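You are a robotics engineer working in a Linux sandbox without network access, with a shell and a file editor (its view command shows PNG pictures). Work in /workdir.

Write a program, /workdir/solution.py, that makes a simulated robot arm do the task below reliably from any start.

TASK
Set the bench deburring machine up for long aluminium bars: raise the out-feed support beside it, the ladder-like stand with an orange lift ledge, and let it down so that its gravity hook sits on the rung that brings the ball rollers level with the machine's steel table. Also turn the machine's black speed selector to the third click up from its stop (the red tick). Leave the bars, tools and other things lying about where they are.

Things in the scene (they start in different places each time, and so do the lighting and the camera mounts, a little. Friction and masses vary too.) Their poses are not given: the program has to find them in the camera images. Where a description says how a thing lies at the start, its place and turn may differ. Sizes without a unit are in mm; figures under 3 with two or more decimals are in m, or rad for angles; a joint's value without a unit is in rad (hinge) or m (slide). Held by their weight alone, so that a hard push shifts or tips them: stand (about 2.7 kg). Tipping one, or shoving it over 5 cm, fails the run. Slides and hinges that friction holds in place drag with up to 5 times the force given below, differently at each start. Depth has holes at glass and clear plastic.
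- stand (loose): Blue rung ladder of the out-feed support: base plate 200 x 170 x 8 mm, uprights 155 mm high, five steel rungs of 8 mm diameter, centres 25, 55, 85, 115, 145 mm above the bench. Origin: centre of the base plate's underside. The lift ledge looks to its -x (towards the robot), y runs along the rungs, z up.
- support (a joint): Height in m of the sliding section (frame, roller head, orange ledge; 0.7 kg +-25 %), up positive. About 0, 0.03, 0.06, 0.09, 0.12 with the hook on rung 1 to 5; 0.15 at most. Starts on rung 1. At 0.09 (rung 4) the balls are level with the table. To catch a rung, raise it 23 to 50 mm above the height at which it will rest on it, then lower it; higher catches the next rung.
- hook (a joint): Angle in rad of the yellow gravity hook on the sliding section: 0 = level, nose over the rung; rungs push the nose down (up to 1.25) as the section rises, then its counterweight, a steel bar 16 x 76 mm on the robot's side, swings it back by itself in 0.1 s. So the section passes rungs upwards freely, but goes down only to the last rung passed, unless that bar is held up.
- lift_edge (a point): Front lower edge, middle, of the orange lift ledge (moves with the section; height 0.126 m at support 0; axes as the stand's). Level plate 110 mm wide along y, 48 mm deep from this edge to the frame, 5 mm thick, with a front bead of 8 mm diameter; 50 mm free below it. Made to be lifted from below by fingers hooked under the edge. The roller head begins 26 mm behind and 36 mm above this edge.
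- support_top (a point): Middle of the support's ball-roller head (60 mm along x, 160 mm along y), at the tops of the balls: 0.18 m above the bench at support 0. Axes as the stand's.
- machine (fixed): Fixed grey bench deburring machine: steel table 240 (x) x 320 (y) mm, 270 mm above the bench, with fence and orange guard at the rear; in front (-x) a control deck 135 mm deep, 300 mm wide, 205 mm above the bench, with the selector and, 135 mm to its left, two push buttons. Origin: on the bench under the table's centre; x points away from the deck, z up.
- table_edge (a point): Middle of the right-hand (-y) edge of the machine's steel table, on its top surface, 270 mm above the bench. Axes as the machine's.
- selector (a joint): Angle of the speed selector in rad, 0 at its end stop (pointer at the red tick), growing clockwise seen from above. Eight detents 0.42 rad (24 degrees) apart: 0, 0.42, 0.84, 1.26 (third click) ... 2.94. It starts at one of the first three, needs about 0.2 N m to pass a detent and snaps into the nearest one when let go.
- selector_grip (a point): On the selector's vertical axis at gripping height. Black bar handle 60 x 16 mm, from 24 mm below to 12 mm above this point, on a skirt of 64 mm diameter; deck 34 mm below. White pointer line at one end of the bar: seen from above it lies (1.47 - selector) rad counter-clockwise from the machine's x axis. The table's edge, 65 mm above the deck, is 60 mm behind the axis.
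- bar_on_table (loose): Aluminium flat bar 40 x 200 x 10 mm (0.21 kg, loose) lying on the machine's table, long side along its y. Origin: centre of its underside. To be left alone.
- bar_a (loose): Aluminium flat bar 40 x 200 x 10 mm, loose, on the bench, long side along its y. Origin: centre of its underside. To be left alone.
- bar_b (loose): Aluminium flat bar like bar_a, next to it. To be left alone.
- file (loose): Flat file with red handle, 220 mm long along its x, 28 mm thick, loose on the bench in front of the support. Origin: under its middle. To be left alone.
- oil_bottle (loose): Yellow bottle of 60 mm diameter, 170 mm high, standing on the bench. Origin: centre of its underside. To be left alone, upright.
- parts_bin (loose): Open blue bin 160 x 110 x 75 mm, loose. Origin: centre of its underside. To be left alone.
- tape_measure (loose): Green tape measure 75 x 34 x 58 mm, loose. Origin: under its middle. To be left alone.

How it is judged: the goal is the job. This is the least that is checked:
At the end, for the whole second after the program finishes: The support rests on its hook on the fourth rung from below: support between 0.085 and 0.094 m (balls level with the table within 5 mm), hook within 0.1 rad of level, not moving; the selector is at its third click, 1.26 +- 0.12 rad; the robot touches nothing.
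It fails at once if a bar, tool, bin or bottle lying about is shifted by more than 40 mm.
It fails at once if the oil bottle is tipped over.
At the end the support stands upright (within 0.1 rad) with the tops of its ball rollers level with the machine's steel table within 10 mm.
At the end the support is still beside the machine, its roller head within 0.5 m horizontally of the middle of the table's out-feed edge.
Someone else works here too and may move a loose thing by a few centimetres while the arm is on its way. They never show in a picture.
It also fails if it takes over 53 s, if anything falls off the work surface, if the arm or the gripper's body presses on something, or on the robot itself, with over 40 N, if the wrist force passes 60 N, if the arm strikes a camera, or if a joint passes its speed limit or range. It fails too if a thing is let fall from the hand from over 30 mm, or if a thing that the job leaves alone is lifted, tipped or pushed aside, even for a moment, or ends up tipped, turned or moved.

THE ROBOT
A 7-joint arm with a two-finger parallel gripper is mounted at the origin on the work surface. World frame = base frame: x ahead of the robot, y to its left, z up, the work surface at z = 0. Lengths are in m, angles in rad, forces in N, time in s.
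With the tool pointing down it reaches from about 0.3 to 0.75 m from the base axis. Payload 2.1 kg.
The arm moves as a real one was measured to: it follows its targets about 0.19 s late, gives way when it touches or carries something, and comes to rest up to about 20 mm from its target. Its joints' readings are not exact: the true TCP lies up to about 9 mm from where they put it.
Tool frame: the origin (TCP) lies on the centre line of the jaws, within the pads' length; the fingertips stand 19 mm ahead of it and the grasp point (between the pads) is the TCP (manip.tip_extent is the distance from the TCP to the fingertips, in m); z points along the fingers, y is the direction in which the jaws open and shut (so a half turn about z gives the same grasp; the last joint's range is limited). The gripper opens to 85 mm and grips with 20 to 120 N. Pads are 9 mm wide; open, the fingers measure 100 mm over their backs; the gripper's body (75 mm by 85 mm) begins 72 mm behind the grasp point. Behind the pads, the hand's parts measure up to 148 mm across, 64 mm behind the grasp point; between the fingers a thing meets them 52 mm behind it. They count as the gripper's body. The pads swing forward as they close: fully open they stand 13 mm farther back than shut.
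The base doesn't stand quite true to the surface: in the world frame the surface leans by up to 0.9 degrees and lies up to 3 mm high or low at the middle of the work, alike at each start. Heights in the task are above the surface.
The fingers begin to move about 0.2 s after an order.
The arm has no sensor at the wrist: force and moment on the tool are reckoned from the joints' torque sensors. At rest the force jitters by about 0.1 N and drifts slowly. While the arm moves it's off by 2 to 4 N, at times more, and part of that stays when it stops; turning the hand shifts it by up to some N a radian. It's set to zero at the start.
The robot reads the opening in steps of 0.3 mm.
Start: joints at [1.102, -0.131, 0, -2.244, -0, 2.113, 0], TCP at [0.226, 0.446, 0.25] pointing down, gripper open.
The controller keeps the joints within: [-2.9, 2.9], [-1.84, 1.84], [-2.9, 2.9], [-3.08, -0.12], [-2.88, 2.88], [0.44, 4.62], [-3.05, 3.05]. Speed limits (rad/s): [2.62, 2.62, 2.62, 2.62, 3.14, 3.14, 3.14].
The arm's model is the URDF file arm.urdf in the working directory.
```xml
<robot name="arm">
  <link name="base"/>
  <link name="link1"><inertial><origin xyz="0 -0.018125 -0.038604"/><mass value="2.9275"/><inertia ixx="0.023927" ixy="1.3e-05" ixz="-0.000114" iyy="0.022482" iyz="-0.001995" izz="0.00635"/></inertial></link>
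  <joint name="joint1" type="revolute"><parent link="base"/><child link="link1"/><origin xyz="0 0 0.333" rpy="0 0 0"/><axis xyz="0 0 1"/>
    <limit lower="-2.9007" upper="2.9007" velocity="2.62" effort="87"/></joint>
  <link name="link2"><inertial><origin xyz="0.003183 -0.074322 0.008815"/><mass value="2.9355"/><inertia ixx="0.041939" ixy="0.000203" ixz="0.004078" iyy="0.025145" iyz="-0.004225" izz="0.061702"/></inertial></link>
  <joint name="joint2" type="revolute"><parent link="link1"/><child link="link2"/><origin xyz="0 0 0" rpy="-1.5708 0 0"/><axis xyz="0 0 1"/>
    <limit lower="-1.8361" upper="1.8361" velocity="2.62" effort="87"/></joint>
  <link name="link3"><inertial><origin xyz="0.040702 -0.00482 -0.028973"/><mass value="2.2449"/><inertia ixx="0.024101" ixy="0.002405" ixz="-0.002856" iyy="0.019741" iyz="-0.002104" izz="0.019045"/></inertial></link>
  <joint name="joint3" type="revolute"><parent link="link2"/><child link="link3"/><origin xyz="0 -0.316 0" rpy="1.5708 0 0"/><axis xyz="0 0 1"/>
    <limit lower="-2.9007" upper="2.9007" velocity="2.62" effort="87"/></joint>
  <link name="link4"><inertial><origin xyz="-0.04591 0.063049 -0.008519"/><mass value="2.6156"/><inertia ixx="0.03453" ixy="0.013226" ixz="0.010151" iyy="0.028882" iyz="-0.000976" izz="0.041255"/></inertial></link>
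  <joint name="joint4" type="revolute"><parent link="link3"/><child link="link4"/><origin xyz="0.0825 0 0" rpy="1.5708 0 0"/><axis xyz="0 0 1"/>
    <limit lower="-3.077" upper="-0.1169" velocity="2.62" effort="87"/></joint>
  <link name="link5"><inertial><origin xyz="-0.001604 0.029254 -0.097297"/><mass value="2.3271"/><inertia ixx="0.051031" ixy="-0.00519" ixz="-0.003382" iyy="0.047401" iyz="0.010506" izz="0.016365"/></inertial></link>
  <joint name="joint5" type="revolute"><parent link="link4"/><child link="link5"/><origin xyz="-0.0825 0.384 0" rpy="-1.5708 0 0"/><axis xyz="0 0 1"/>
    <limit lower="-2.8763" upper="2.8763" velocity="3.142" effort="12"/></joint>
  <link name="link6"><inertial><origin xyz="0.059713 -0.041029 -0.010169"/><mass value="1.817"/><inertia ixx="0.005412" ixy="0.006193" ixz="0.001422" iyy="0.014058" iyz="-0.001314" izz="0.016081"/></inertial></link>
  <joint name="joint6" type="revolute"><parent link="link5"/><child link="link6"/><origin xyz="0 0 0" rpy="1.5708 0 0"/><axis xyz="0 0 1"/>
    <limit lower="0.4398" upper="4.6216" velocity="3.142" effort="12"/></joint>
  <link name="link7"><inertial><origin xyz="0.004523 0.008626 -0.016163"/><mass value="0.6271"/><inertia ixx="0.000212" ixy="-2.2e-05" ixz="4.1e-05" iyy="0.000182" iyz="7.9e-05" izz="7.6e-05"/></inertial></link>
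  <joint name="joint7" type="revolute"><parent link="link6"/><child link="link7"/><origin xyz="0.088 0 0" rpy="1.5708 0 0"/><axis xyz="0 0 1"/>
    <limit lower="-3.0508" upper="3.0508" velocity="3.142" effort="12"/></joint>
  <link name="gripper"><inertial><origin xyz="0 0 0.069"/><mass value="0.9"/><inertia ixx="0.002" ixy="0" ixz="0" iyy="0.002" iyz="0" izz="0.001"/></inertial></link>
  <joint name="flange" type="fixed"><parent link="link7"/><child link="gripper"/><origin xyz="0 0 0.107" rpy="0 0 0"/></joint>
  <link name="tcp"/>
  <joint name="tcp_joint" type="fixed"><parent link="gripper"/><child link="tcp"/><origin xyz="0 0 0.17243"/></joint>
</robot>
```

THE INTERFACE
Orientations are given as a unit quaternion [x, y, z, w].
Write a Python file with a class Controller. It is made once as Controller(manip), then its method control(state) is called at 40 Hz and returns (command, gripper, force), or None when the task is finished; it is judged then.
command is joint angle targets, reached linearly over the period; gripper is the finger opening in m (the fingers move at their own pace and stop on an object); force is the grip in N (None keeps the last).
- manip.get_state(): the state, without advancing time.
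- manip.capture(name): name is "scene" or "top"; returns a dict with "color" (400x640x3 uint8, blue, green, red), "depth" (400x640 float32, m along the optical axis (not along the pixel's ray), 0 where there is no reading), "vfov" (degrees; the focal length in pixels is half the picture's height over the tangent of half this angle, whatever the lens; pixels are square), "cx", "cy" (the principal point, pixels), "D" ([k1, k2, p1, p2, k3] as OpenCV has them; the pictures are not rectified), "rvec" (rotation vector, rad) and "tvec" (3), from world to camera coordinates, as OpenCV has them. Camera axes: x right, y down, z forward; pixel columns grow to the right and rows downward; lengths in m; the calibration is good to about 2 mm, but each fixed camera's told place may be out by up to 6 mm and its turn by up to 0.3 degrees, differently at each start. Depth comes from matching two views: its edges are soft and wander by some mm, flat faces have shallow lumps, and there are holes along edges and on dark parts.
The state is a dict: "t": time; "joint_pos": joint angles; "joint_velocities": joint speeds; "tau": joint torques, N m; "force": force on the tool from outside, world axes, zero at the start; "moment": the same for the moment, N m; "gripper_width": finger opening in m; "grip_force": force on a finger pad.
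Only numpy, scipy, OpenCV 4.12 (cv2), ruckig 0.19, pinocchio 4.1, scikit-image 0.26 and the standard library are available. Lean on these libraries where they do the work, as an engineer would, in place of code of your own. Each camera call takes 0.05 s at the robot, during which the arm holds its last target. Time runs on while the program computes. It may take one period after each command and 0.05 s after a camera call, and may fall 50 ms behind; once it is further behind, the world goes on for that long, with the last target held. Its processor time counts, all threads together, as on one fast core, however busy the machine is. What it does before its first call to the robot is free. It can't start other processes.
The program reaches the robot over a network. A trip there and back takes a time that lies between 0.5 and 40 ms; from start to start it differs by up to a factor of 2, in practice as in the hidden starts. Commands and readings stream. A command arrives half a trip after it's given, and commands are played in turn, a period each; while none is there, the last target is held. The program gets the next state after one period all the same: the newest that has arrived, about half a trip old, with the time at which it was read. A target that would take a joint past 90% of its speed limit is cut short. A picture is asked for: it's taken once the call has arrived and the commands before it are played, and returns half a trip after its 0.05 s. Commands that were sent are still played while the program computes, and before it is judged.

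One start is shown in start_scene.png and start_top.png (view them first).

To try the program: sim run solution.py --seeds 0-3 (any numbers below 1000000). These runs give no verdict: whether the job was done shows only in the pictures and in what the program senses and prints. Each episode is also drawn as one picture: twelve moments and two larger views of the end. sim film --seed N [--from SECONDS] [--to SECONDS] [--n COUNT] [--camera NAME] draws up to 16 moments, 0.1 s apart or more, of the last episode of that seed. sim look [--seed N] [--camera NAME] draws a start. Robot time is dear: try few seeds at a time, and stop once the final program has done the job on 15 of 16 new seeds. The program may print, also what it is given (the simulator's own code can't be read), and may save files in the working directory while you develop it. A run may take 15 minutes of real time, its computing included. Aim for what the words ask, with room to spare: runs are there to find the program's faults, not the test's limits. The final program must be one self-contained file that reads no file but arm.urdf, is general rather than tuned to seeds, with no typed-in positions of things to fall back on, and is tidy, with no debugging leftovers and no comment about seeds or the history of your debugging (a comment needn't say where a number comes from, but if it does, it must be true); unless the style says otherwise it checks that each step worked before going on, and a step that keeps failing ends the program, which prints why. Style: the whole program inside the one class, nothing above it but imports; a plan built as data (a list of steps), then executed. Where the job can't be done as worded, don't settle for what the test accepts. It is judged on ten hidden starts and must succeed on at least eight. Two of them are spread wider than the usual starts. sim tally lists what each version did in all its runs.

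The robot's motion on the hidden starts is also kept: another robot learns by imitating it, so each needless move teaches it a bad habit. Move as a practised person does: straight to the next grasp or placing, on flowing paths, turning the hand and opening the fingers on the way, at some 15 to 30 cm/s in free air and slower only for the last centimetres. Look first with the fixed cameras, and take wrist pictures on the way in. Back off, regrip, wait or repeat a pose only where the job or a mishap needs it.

View /workdir/start_scene.png

View /workdir/start_top.png

```bash
cd /workdir; ls -la; sim --help; sim run --help; sim look --help; sim film --help; nproc; python3 -c "import matplotlib; print('mpl')"
```

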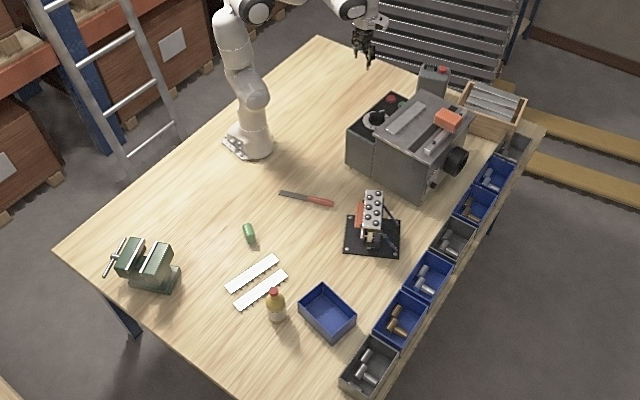

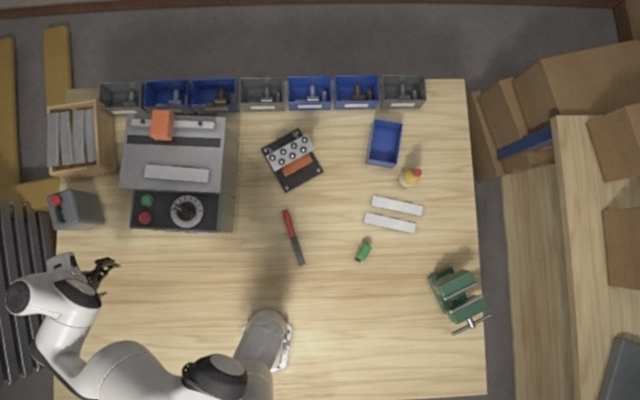

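```text
total 736
drwxr-xr-x  3 agent agent   4096 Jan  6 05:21 .
drwxr-xr-x 23 root  root    4096 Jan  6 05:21 ..
-rw-r--r--  1 agent agent   3549 Jan  1  1970 arm.urdf
drwxr-xr-x  2 agent agent   4096 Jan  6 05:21 pics
-rw-r--r--  1 agent agent 409319 Jan  1  1970 start_scene.png
-rw-r--r--  1 agent agent 324044 Jan  1  1970 start_top.png
usage: sim [-h] {run,look,film,tally} ...

positional arguments:
  {run,look,film,tally}

options:
  -h, --help            show this help message and exit
usage: sim run [-h] [--seeds SEEDS] [--film] program

positional arguments:
  program

options:
  -h, --help     show this help message and exit
  --seeds SEEDS
  --film
usage: sim look [-h] [--seed SEED] [--camera CAMERA]

options:
  -h, --help       show this help message and exit
  --seed SEED
  --camera CAMERA
usage: sim film [-h] [--seed SEED] [--from START] [--to STOP] [--n N]
                [--camera CAMERA]

options:
  -h, --help       show this help message and exit
  --seed SEED
  --from START
  --to STOP
  --n N
  --camera CAMERA
4
Traceback (most recent call last):
  File "<string>", line 1, in <module>
    import matplotlib; print('mpl')
    ^^^^^^^^^^^^^^^^^
ModuleNotFoundError: No module named 'matplotlib'
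```

```bash
cd /workdir; mkdir -p data; cat > grab.py <<'E'
import numpy as np, pickle, time, os
class Controller:
    def __init__(s, manip):
        s.m=manip
        print([a for a in dir(manip) if not a.startswith('_')], manip.tip_extent)
        d={n:[manip.capture(n) for _ in range(2)] for n in ('scene','top')}
        d['state']=manip.get_state()
        print(d['state'])
        k=len(os.listdir('data'))
        pickle.dump(d,open(f'data/g{time.time():.3f}.pkl','wb'))
        for n in ('scene','top'):
            print({a:b for a,b in d[n][0].items() if a not in('color','depth')})
    def control(s,st): return None
E
sim run grab.py --seeds 0-0; ls data pics; sim look --seed 1; sim look --seed 1 --camera foo
```

```text
seed 0: ran (1.61 s)
  peaks (forces smoothed over 0.04 s; joint_speed as a share of its limit): {'wrist_N': 0.03, 'joint_speed': 0.0}
  printed:
    ['PlanningError', 'capture', 'get_state', 'tip_extent'] 0.019
    {'t': 0.3, 'joint_pos': array([ 1.10199823e+00, -1.28858862e-01, -1.73309553e-06, -2.24336933e+00,
            7.16929231e-06,  2.11275318e+00, -1.73026815e-06]), 'joint_velocities': array([-0.00043069,  0.00193782,  0.0025908 , -0.00238996,  0.00075586,
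            0.00068931, -0.00045661]), 'tau': array([-2.48910283e-02, -2.65018869e+01, -1.52803950e-01,  2.33618594e+01,
            6.88366721e-01,  2.44434138e+00, -6.21374644e-02]), 'force': array([-0.09680035, -0.03579552, -0.05062963]), 'moment': array([-0.00579455,  0.0051081 ,  0.00760697]), 'grip_force': 0.0, 'gripper_width': 0.085424}
    {'vfov': 43.76599771772878, 'cx': 323.0057754174569, 'cy': 198.6264774181198, 'D': array([-0.0347649,  0.       ,  0.       ,  0.       ,  0.       ]), 'rvec': array([ 2.3996945 ,  0.74060783, -0.25788127]), 'tvec': array([-0.29099114, -0.23475055,  2.10065188])}
    {'vfov': 60.36164322082054, 'cx': 317.36756695906183, 'cy': 194.19432934192702, 'D': array([-0.05823251,  0.        ,  0.        ,  0.        ,  0.        ]), 'rvec': array([ 2.14738057, -2.16185981,  0.15741415]), 'tvec': array([-0.19743245,  0.5130515 ,  1.23930897])}
1 run
data:
g1799212907.359.pkl

pics:
picture: /workdir/pics/look_1.png
refused: cameras: scene, top
```

```bash
cd /workdir; mv data/g*.pkl data/s0.pkl; for s in 1 2 3 4 5 6 7 8 9 10 11; do sim run grab.py --seeds $s-$s >/dev/null; mv data/g*.pkl data/s$s.pkl; done; ls data pics
cat > v.py <<'E'
import pickle,cv2,numpy as np
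for cam in ('top','scene'):
    ims=[pickle.load(open(f'data/s{s}.pkl','rb'))[cam][0]['color'] for s in range(12)]
    cv2.imwrite(f'pics/all_{cam}.png',np.vstack([np.hstack(ims[i:i+3]) for i in range(0,12,3)]))
E
python3 v.py
```

View /workdir/pics/all_top.png

View /workdir/pics/all_scene.png

```text
data:
s0.pkl
s1.pkl
s10.pkl
s11.pkl
s2.pkl
s3.pkl
s4.pkl
s5.pkl
s6.pkl
s7.pkl
s8.pkl
s9.pkl

pics:
look_1.png
```

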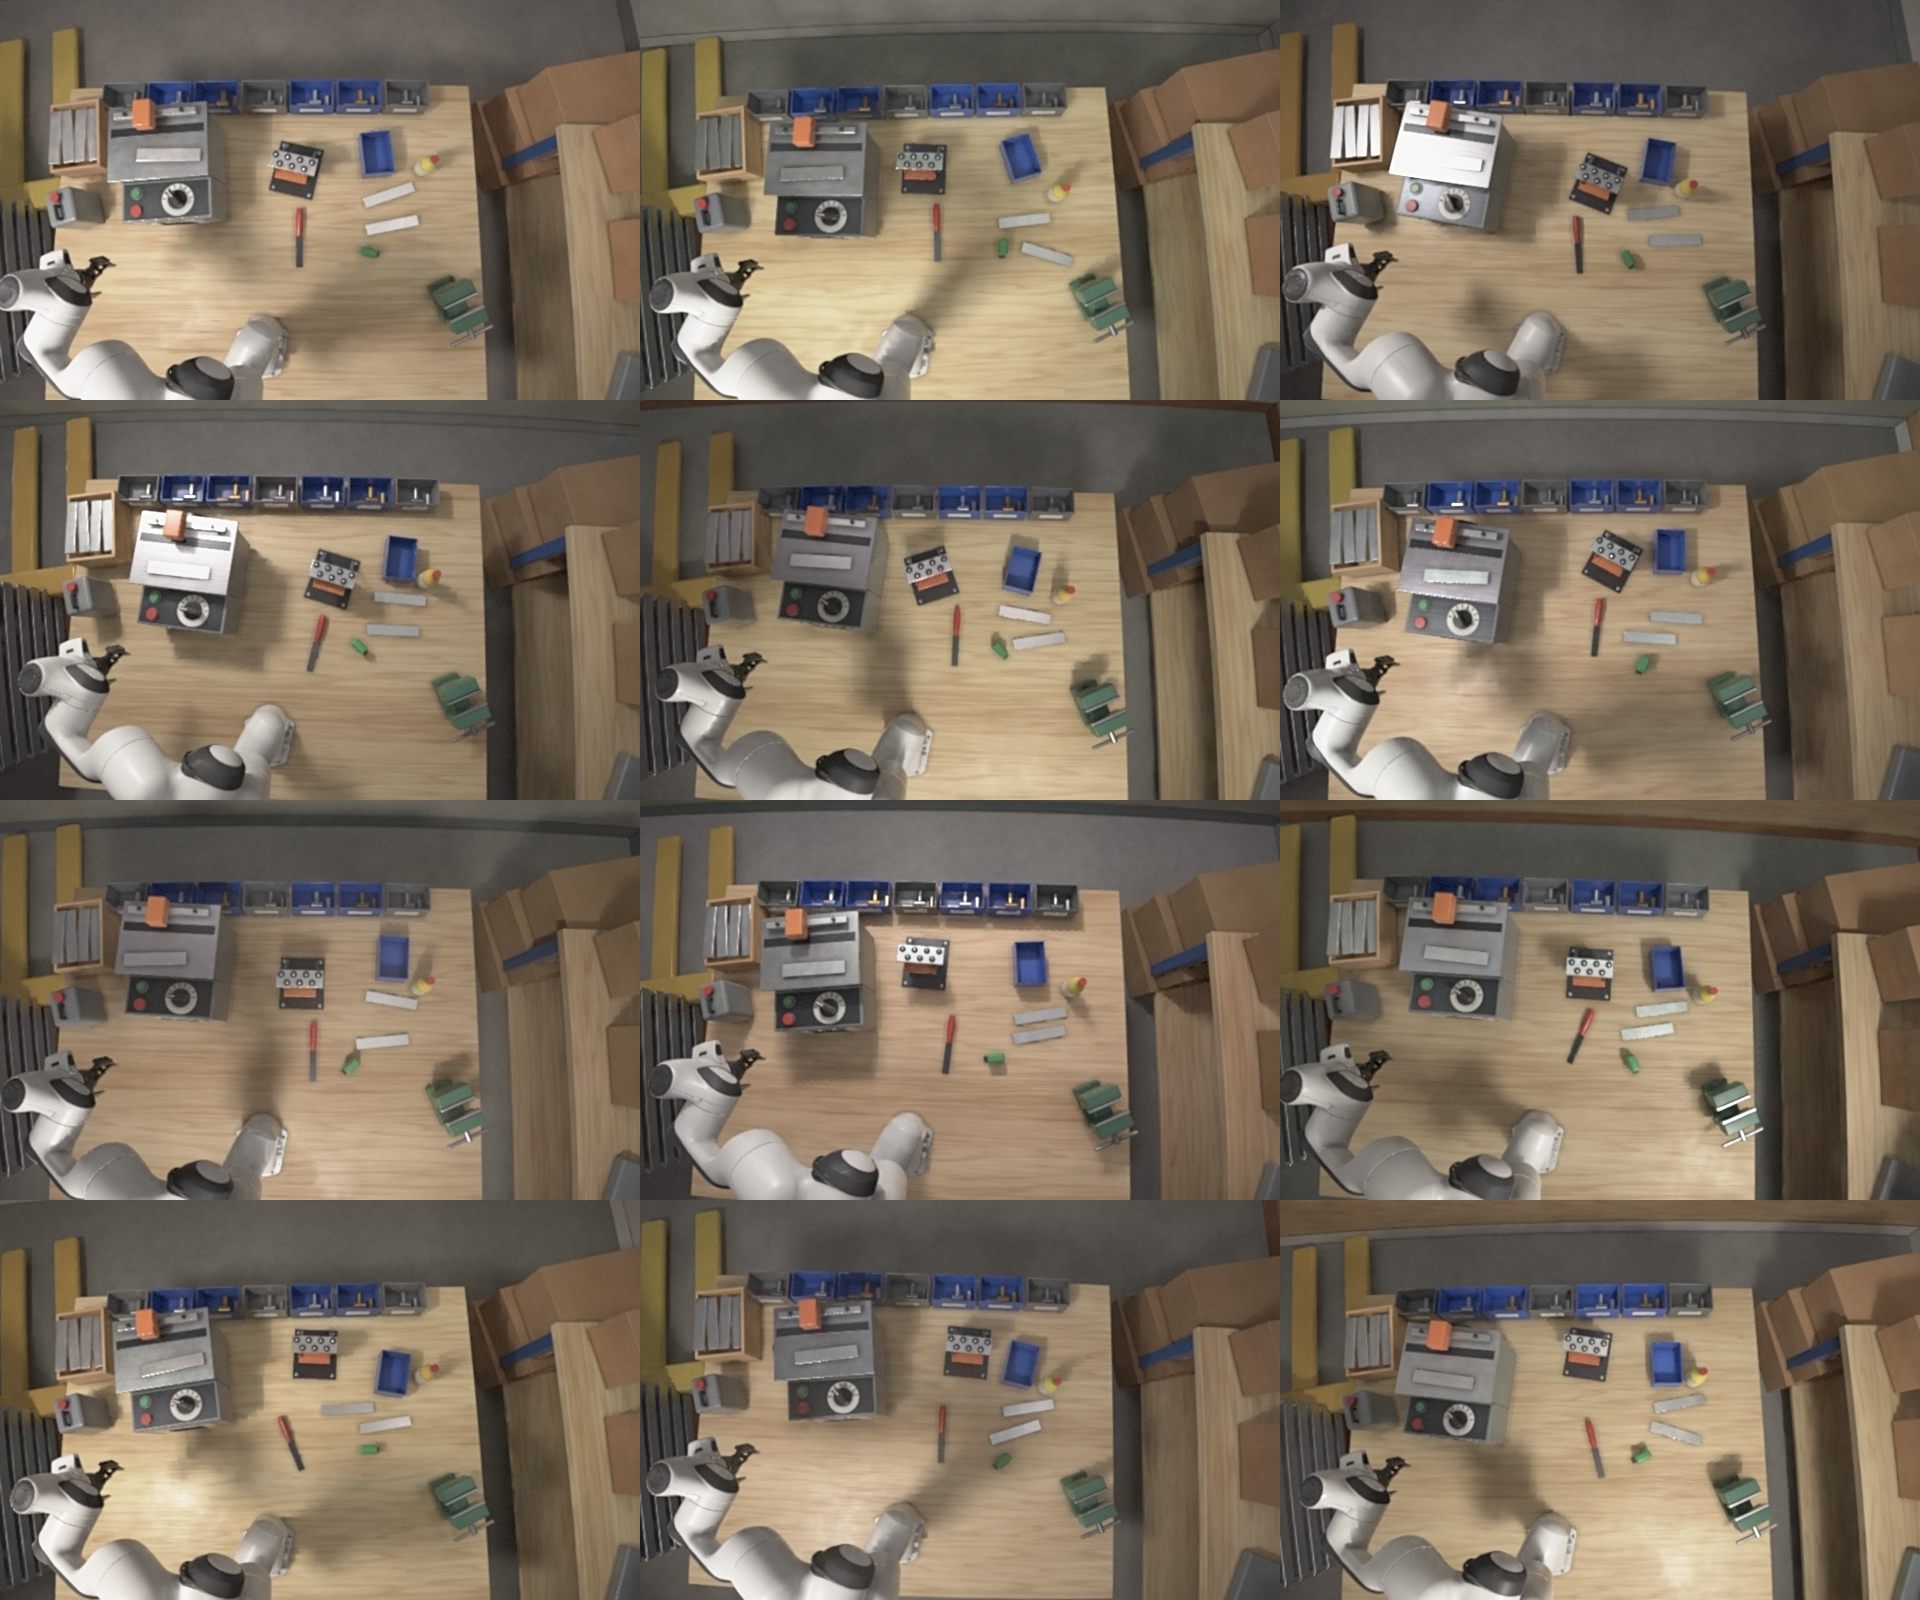

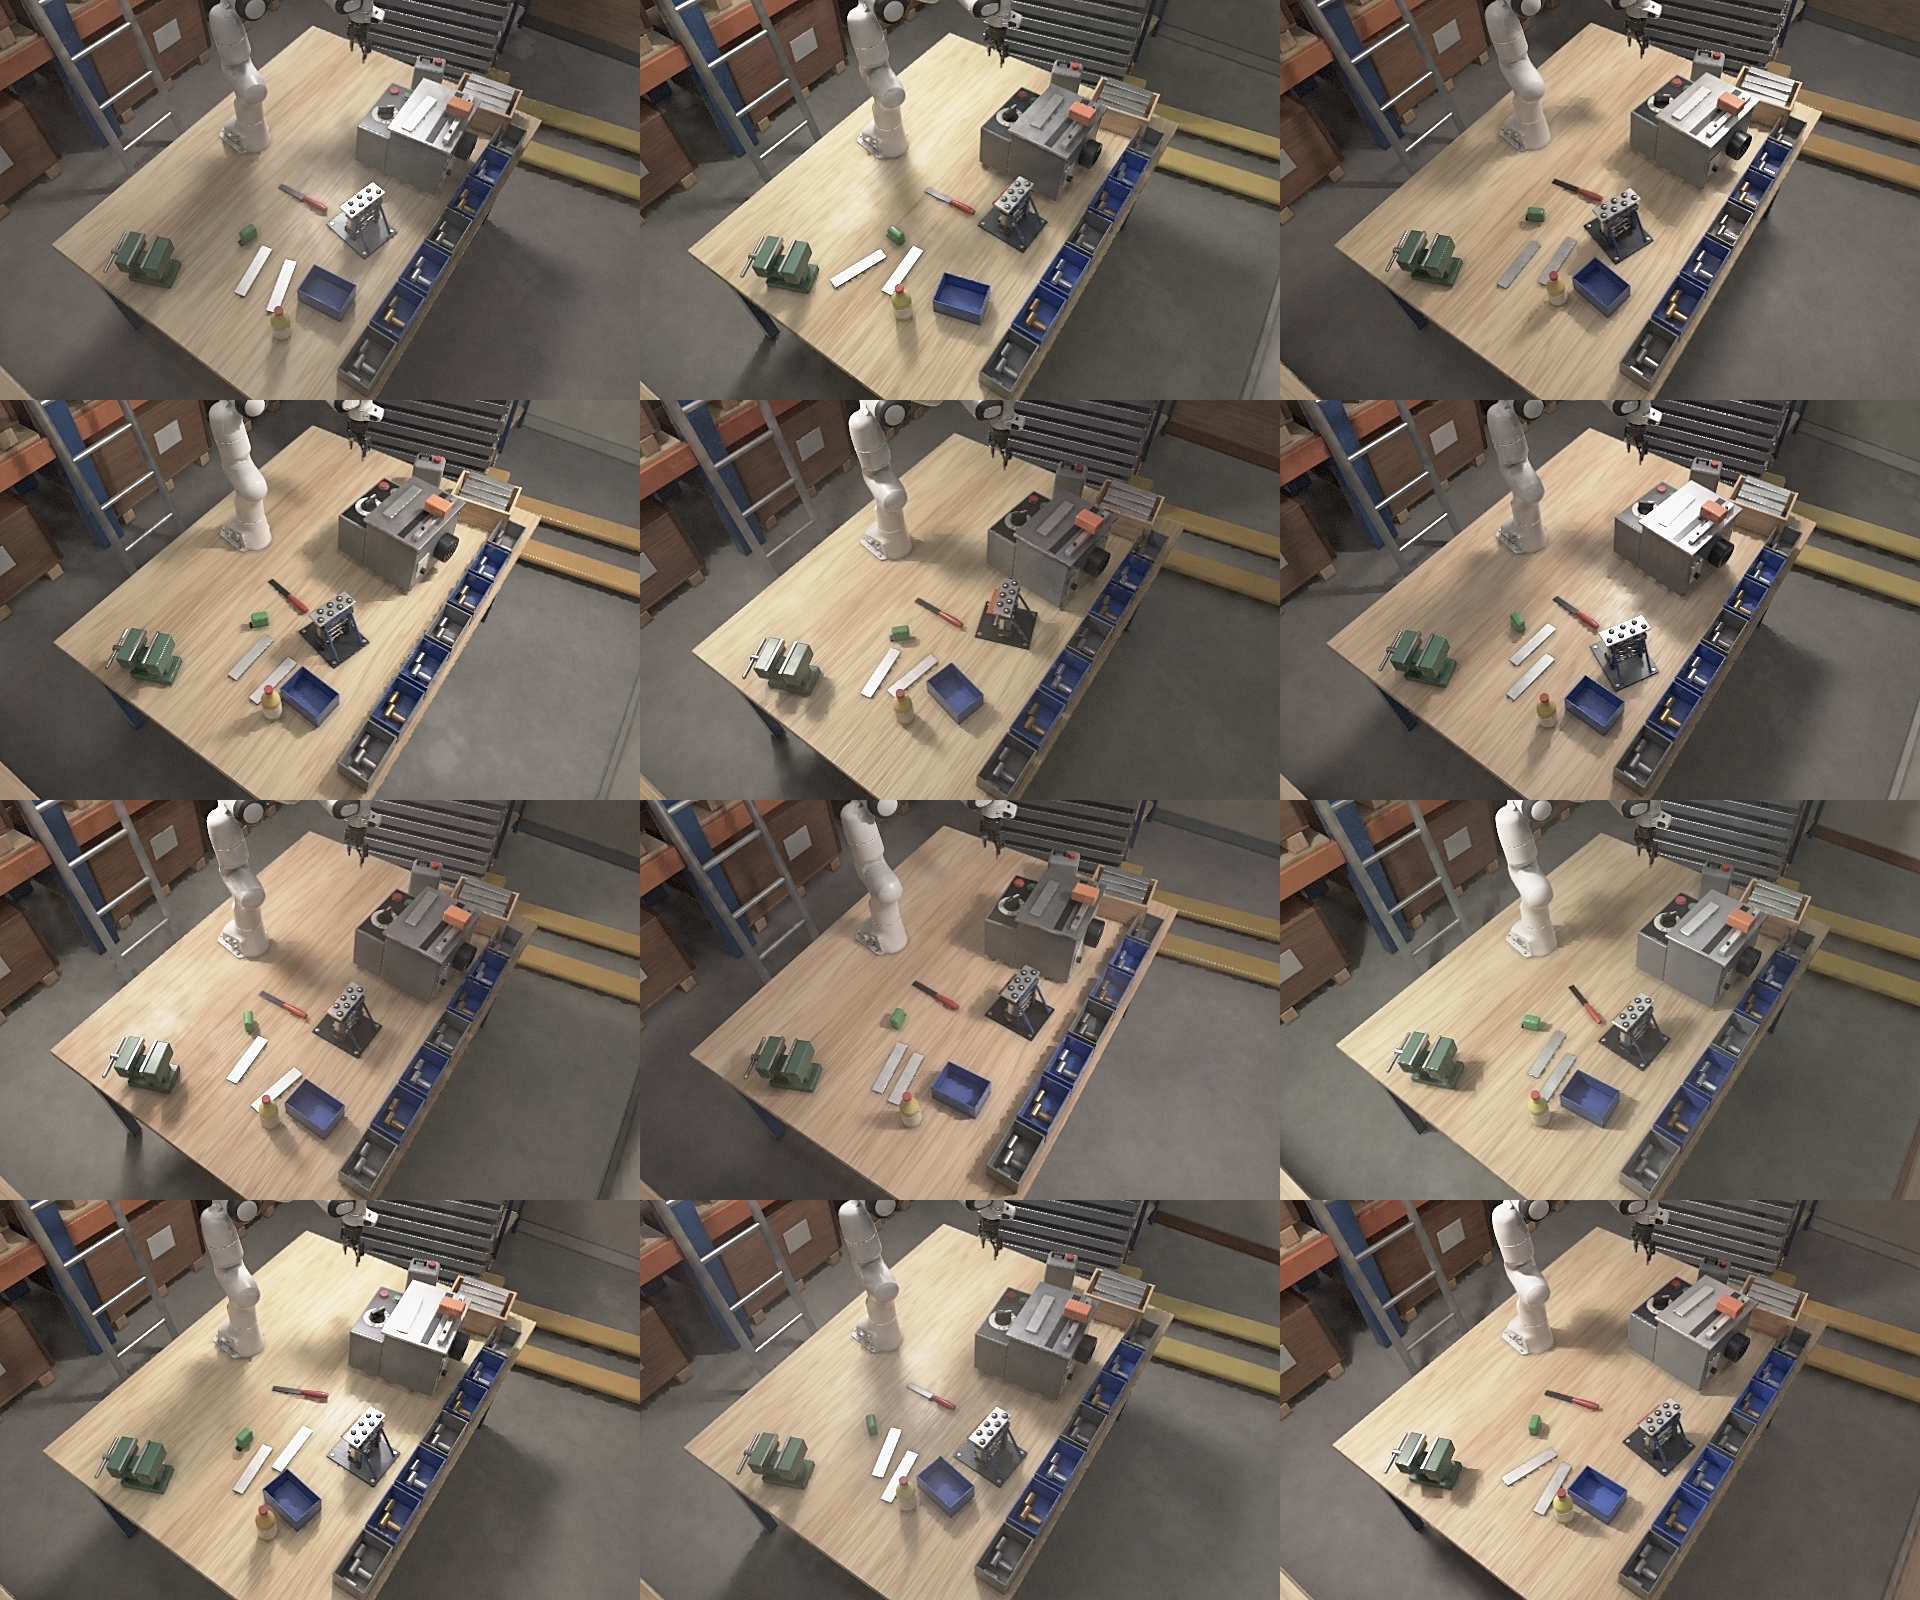

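```bash
cd /workdir; cat > u.py <<'E'
import pickle,cv2,numpy as np
def load(s): return pickle.load(open(f'data/s{s}.pkl','rb'))
def K(c):
    f=200/np.tan(np.radians(c['vfov'])/2); return np.array([[f,0,c['cx']],[0,f,c['cy']],[0,0,1]])
def cloud(c):
    u,v=np.meshgrid(np.arange(640.),np.arange(400.))
    n=cv2.undistortPoints(np.stack([u,v],-1).reshape(-1,1,2),K(c),c['D']).reshape(400,640,2)
    P=np.dstack([n,np.ones((400,640))])*c['depth'][...,None]
    R=cv2.Rodrigues(c['rvec'])[0]
    W=(P-c['tvec'])@R; W[c['depth']==0]=np.nan
    return W
def proj(c,P): return cv2.projectPoints(np.asarray(P,float).reshape(-1,3),c['rvec'],c['tvec'],K(c),c['D'])[0].reshape(-1,2)
E
cat > v.py <<'E'
from u import *
rows=[]
for s in range(6):
    d=load(s); c=d['top'][0]; W=cloud(c)
    R=cv2.Rodrigues(c['rvec'])[0]; print(-R.T@c['tvec'], -cv2.Rodrigues(d['scene'][0]['rvec'])[0].T@d['scene'][0]['tvec'], np.nanstd((d['top'][1]['depth']-c['depth'])[(c['depth']>0)&(d['top'][1]['depth']>0)]))
    z=cv2.applyColorMap(np.clip(np.nan_to_num(W[...,2])/0.3*255,0,255).astype(np.uint8),cv2.COLORMAP_TURBO); z[c['depth']==0]=0
    sl=np.s_[95:245,100:360]
    rows.append(cv2.resize(np.hstack([c['color'][sl],z[sl]]),None,fx=3.6,fy=3.6,interpolation=cv2.INTER_CUBIC))
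cv2.imwrite('pics/a.png',np.vstack(rows[:3]));cv2.imwrite('pics/b.png',np.vstack(rows[3:]))
E
python3 v.py
```

View /workdir/pics/a.png

View /workdir/pics/b.png

```text
[ 0.33769613 -0.18887493  1.29937513] [ 1.07185768 -1.0312781   1.52974134] 0.007732231
[ 0.32027792 -0.17816349  1.32043716] [ 1.07449136 -1.05294451  1.49149751] 0.008102328
[ 0.33172912 -0.1611737   1.32558692] [ 1.09110641 -1.02521543  1.51538991] 0.0078085316
[ 0.34476276 -0.17796576  1.32655368] [ 1.09033578 -1.04064741  1.51676983] 0.007832441
[ 0.32134829 -0.19124377  1.32390793] [ 1.08790529 -1.01556741  1.5162549 ] 0.008197093
[ 0.33019369 -0.16637973  1.31137955] [ 1.07813055 -1.04357593  1.51566954] 0.0077007925
```

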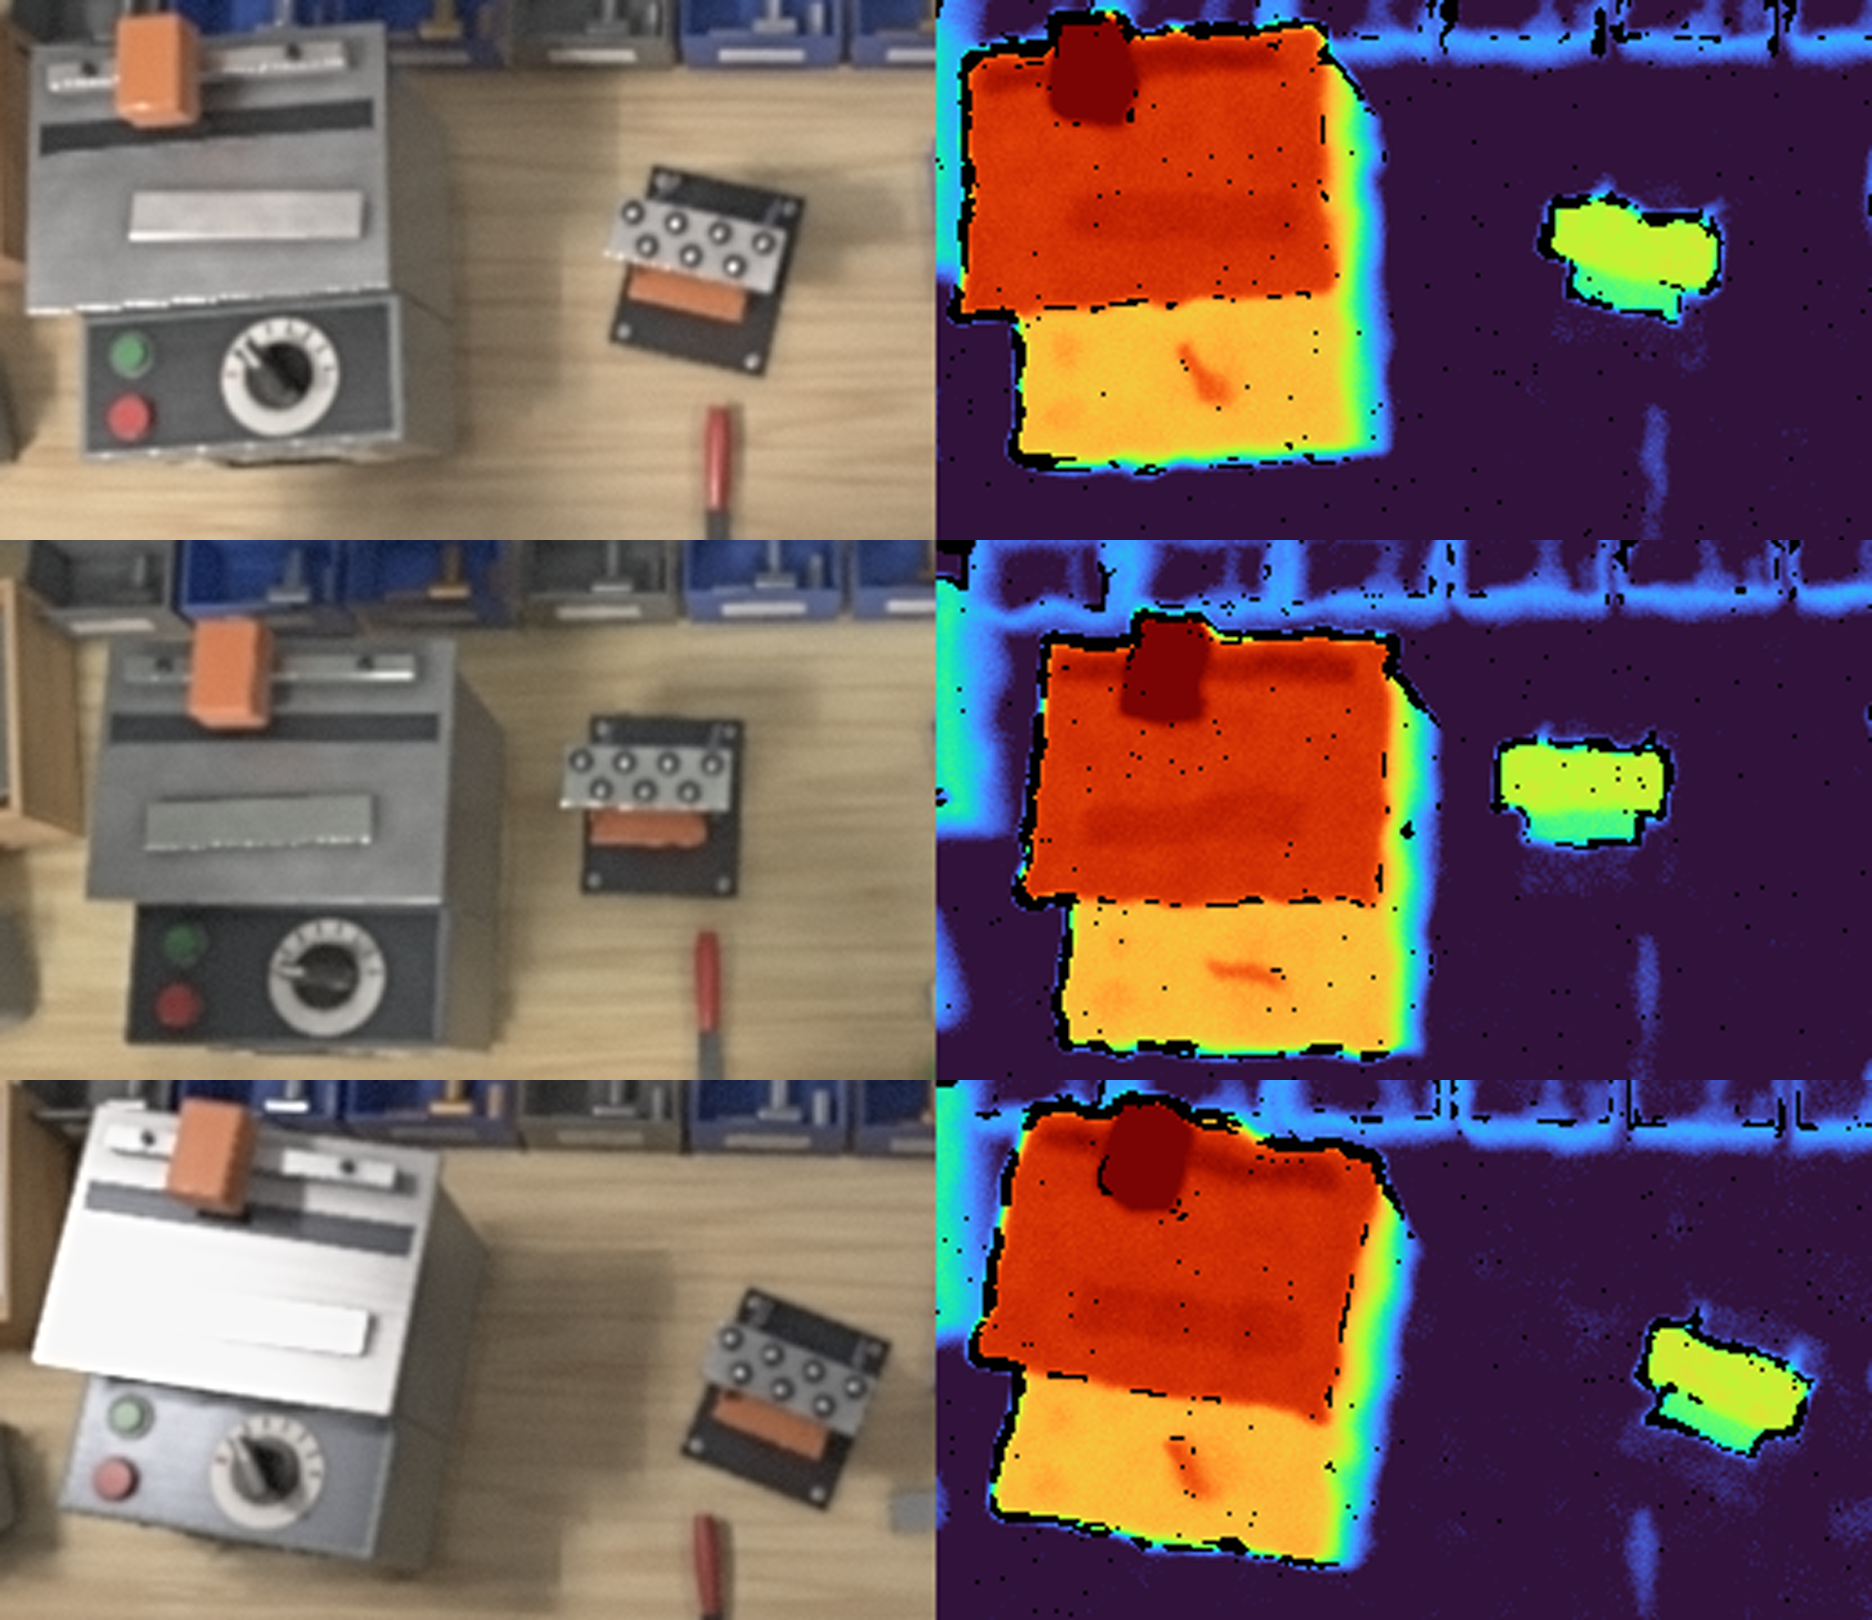

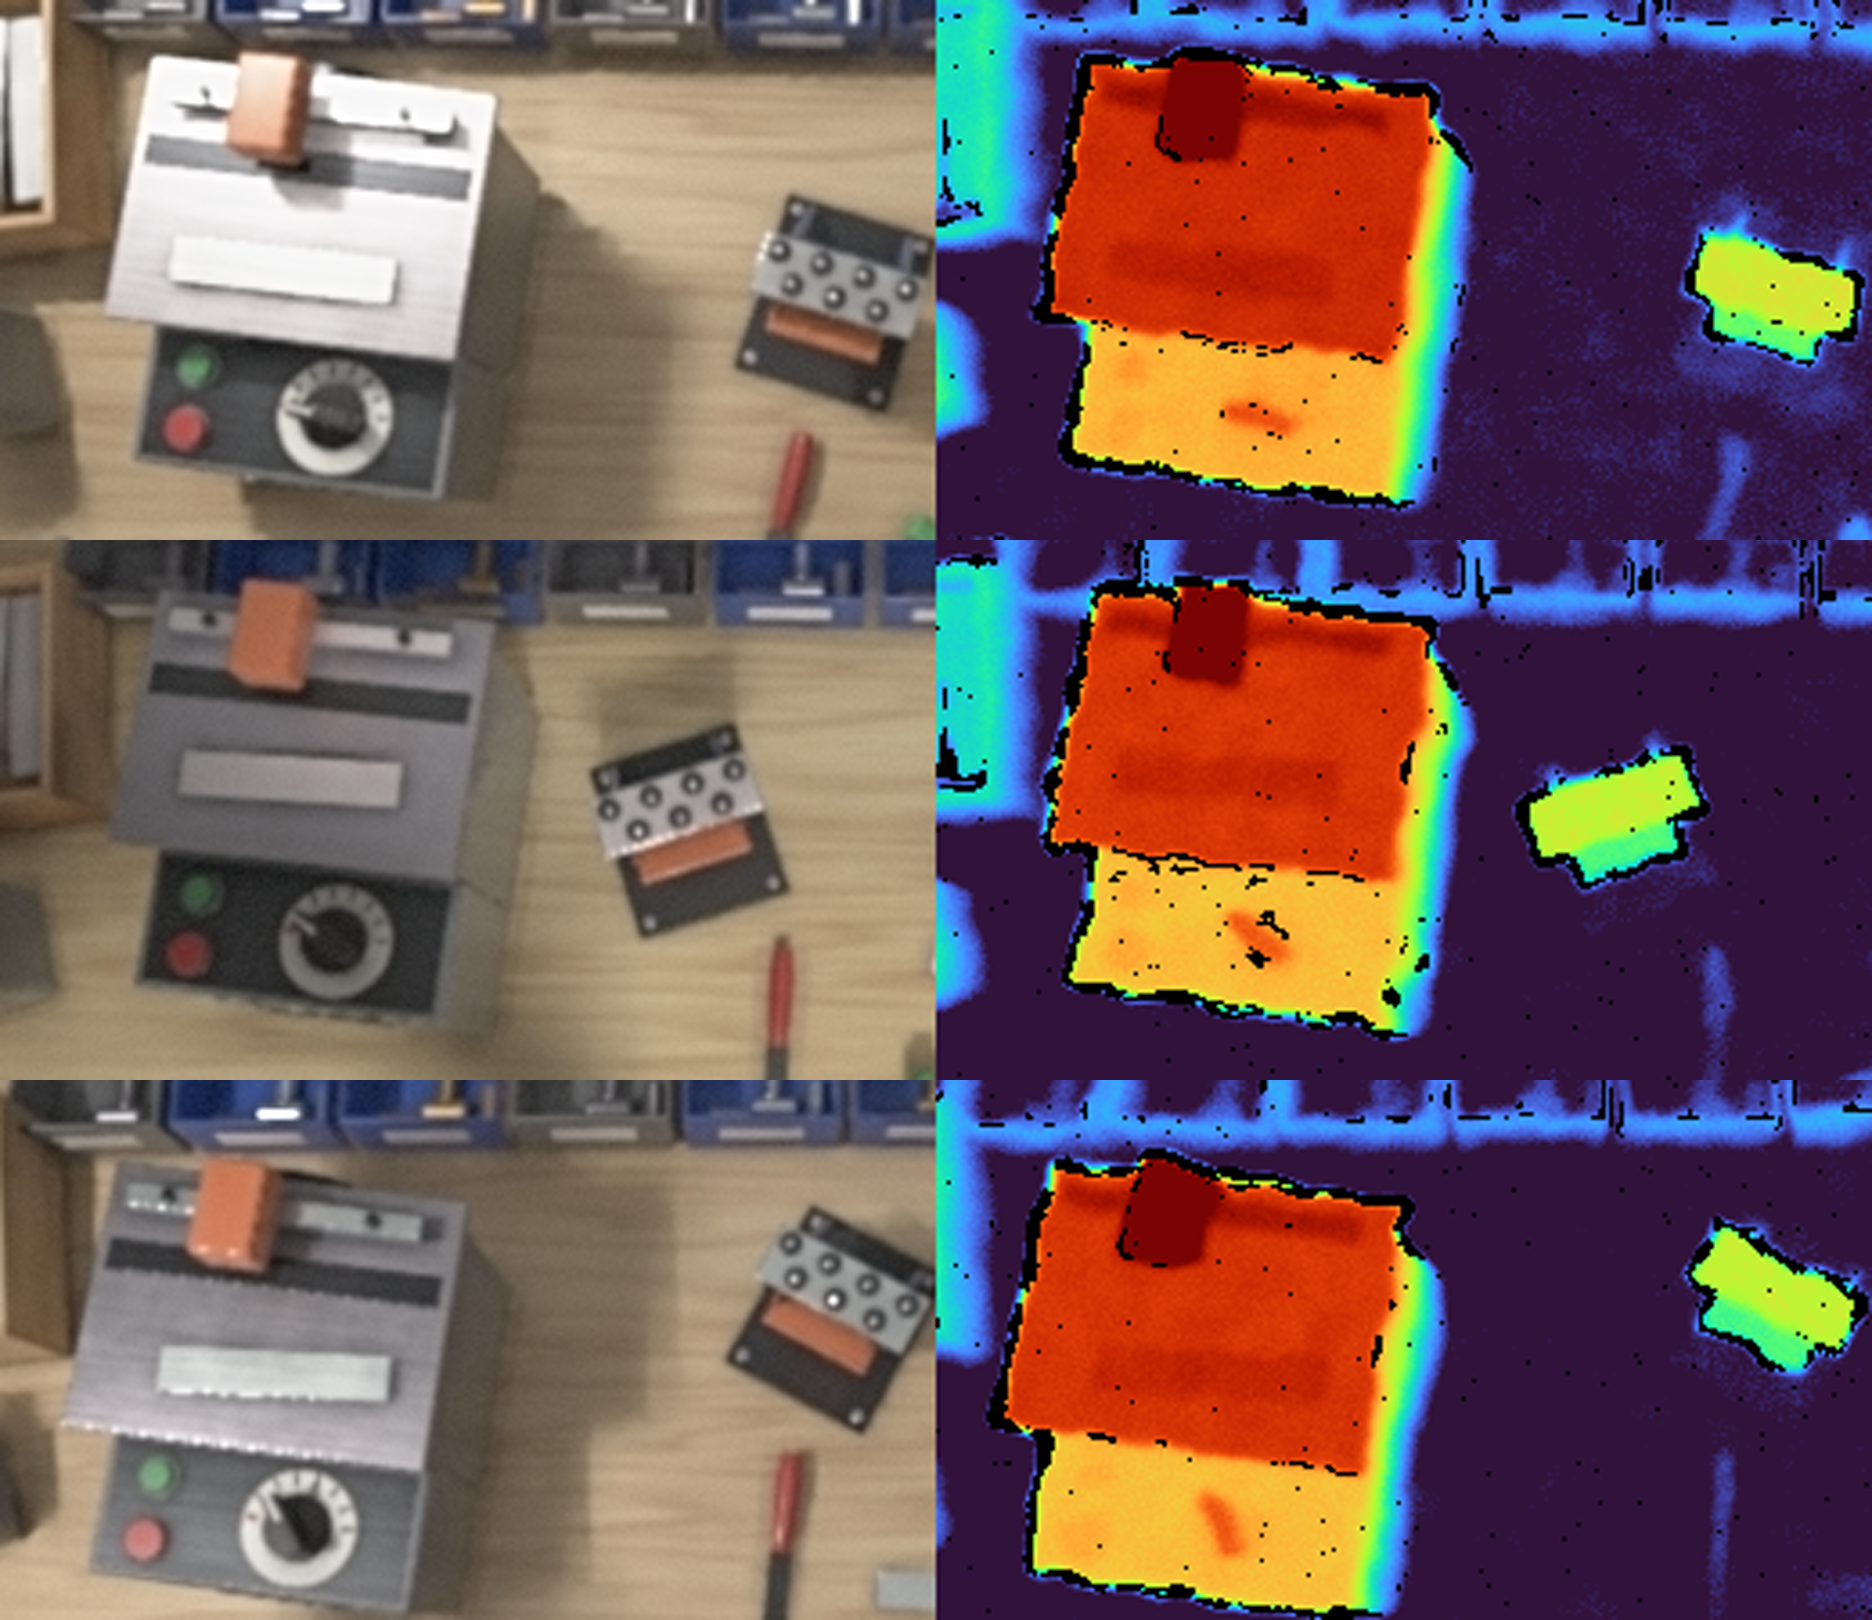

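```bash
cd /workdir; cat > v.py <<'E'
from u import *
np.set_printoptions(precision=4,suppress=True,linewidth=200)
def plane(W):
    P=W[::3,::3].reshape(-1,3); P=P[np.isfinite(P[:,2])]
    P=P[(abs(P[:,2])<.03)&(P[:,0]>.15)&(P[:,0]<.8)&(abs(P[:,1])<.6)]
    A=np.c_[P[:,:2]-[.5,0],np.ones(len(P))]; k=np.ones(len(P),bool)
    for t in (.012,.006,.004,.004):
        p=np.linalg.lstsq(A[k],P[k,2],rcond=None)[0]; k=abs(A@p-P[:,2])<t
    return p
for s in range(12):
    d=load(s); out=[]
    for cam in('top','scene'):
        W=cloud(d[cam][0]); p=plane(W)
        h=W[...,2]-((W[...,0]-.5)*p[0]+W[...,1]*p[1]+p[2])
        m=(h>.16)&(h<.19)&(W[...,0]>.4)&(W[...,0]<.8)&(W[...,1]<0.02)&(W[...,1]>-.38)
        t=(h>.26)&(h<.278)&(W[...,0]>.4)&(W[...,0]<.8)&(W[...,1]>0.02)&(W[...,1]<.5)
        out+= [p*1000, np.median(W[m][:,:2],0), np.median(h[m]).round(4),np.median(W[t][:,:2],0),np.median(h[t]).round(4)]
    print(s,*out)
E
python3 v.py
```

```text
0 [-4.4381 -6.1751 -7.0334] [ 0.601  -0.1184] 0.172 [0.6409 0.2925] 0.2712 [-5.3847 -1.7146  6.9202] [ 0.603  -0.1303] 0.1697 [0.628  0.2556] 0.2701
1 [-5.4742 -2.3326 -6.4456] [ 0.6082 -0.0517] 0.1712 [0.5873 0.249 ] 0.2702 [-2.6306 -5.1321  2.4046] [ 0.6196 -0.0815] 0.1684 [0.5984 0.2002] 0.2686
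2 [-0.9935 -7.2181 -3.5393] [ 0.5531 -0.2029] 0.1712 [0.6242 0.2746] 0.2709 [-7.1422  2.8777 -3.3361] [ 0.5539 -0.1893] 0.1681 [0.6092 0.2458] 0.269
3 [ -4.4343 -11.2371   0.1208] [ 0.5423 -0.2252] 0.1697 [0.5763 0.235 ] 0.2701 [ -3.7231 -10.8779   0.2953] [ 0.5453 -0.2278] 0.1685 [0.5731 0.21  ] 0.27
4 [-5.514  -7.0555 -6.6525] [ 0.5827 -0.0717] 0.1712 [0.6163 0.2365] 0.2701 [-5.3803 -4.3186  6.7129] [ 0.5888 -0.0864] 0.1682 [0.611  0.1963] 0.2708
5 [-4.3534 -7.4354 -6.9581] [ 0.6256 -0.2515] 0.1696 [0.5738 0.2392] 0.2711 [-6.9    -6.7072 -6.0731] [ 0.6254 -0.2689] 0.1705 [0.5718 0.1982] 0.269
6 [ -3.0105 -11.5979   2.15  ] [ 0.546  -0.1362] 0.1702 [0.6395 0.2547] 0.2698 [-2.7901 -5.664  -1.3233] [ 0.5609 -0.1506] 0.1688 [0.6467 0.2264] 0.2691
7 [-0.6803 -8.1548 -7.4194] [ 0.6212 -0.0542] 0.1711 [0.5901 0.2832] 0.2707 [-4.2418 -3.1173 -5.0716] [ 0.6222 -0.0529] 0.1683 [0.5918 0.2545] 0.2677
8 [-3.6487 -7.3379 -4.14  ] [ 0.579 -0.175] 0.1707 [0.6388 0.2365] 0.2705 [  1.5715 -10.6246 -19.3198] [ 0.5938 -0.1836] 0.1746 [0.6397 0.2024] 0.2706
9 [-2.0852 -8.0821 -7.7054] [ 0.6744 -0.1892] 0.1711 [0.6344 0.2897] 0.2714 [-1.4824 -1.3542  1.0943] [ 0.6724 -0.2007] 0.1702 [0.6236 0.2643] 0.2708
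10 [-3.7675 -4.0313 -5.2248] [ 0.6426 -0.2355] 0.1722 [0.6118 0.2135] 0.2703 [ 2.4416 -2.9087  3.9343] [ 0.6575 -0.2411] 0.1688 [0.623  0.1838] 0.268
11 [-6.7017 -7.9634 -0.5042] [ 0.661  -0.1396] 0.1709 [0.5685 0.281 ] 0.2697 [-4.9636 -6.1061  0.9087] [ 0.6675 -0.1549] 0.1691 [0.5683 0.2497] 0.2686
```

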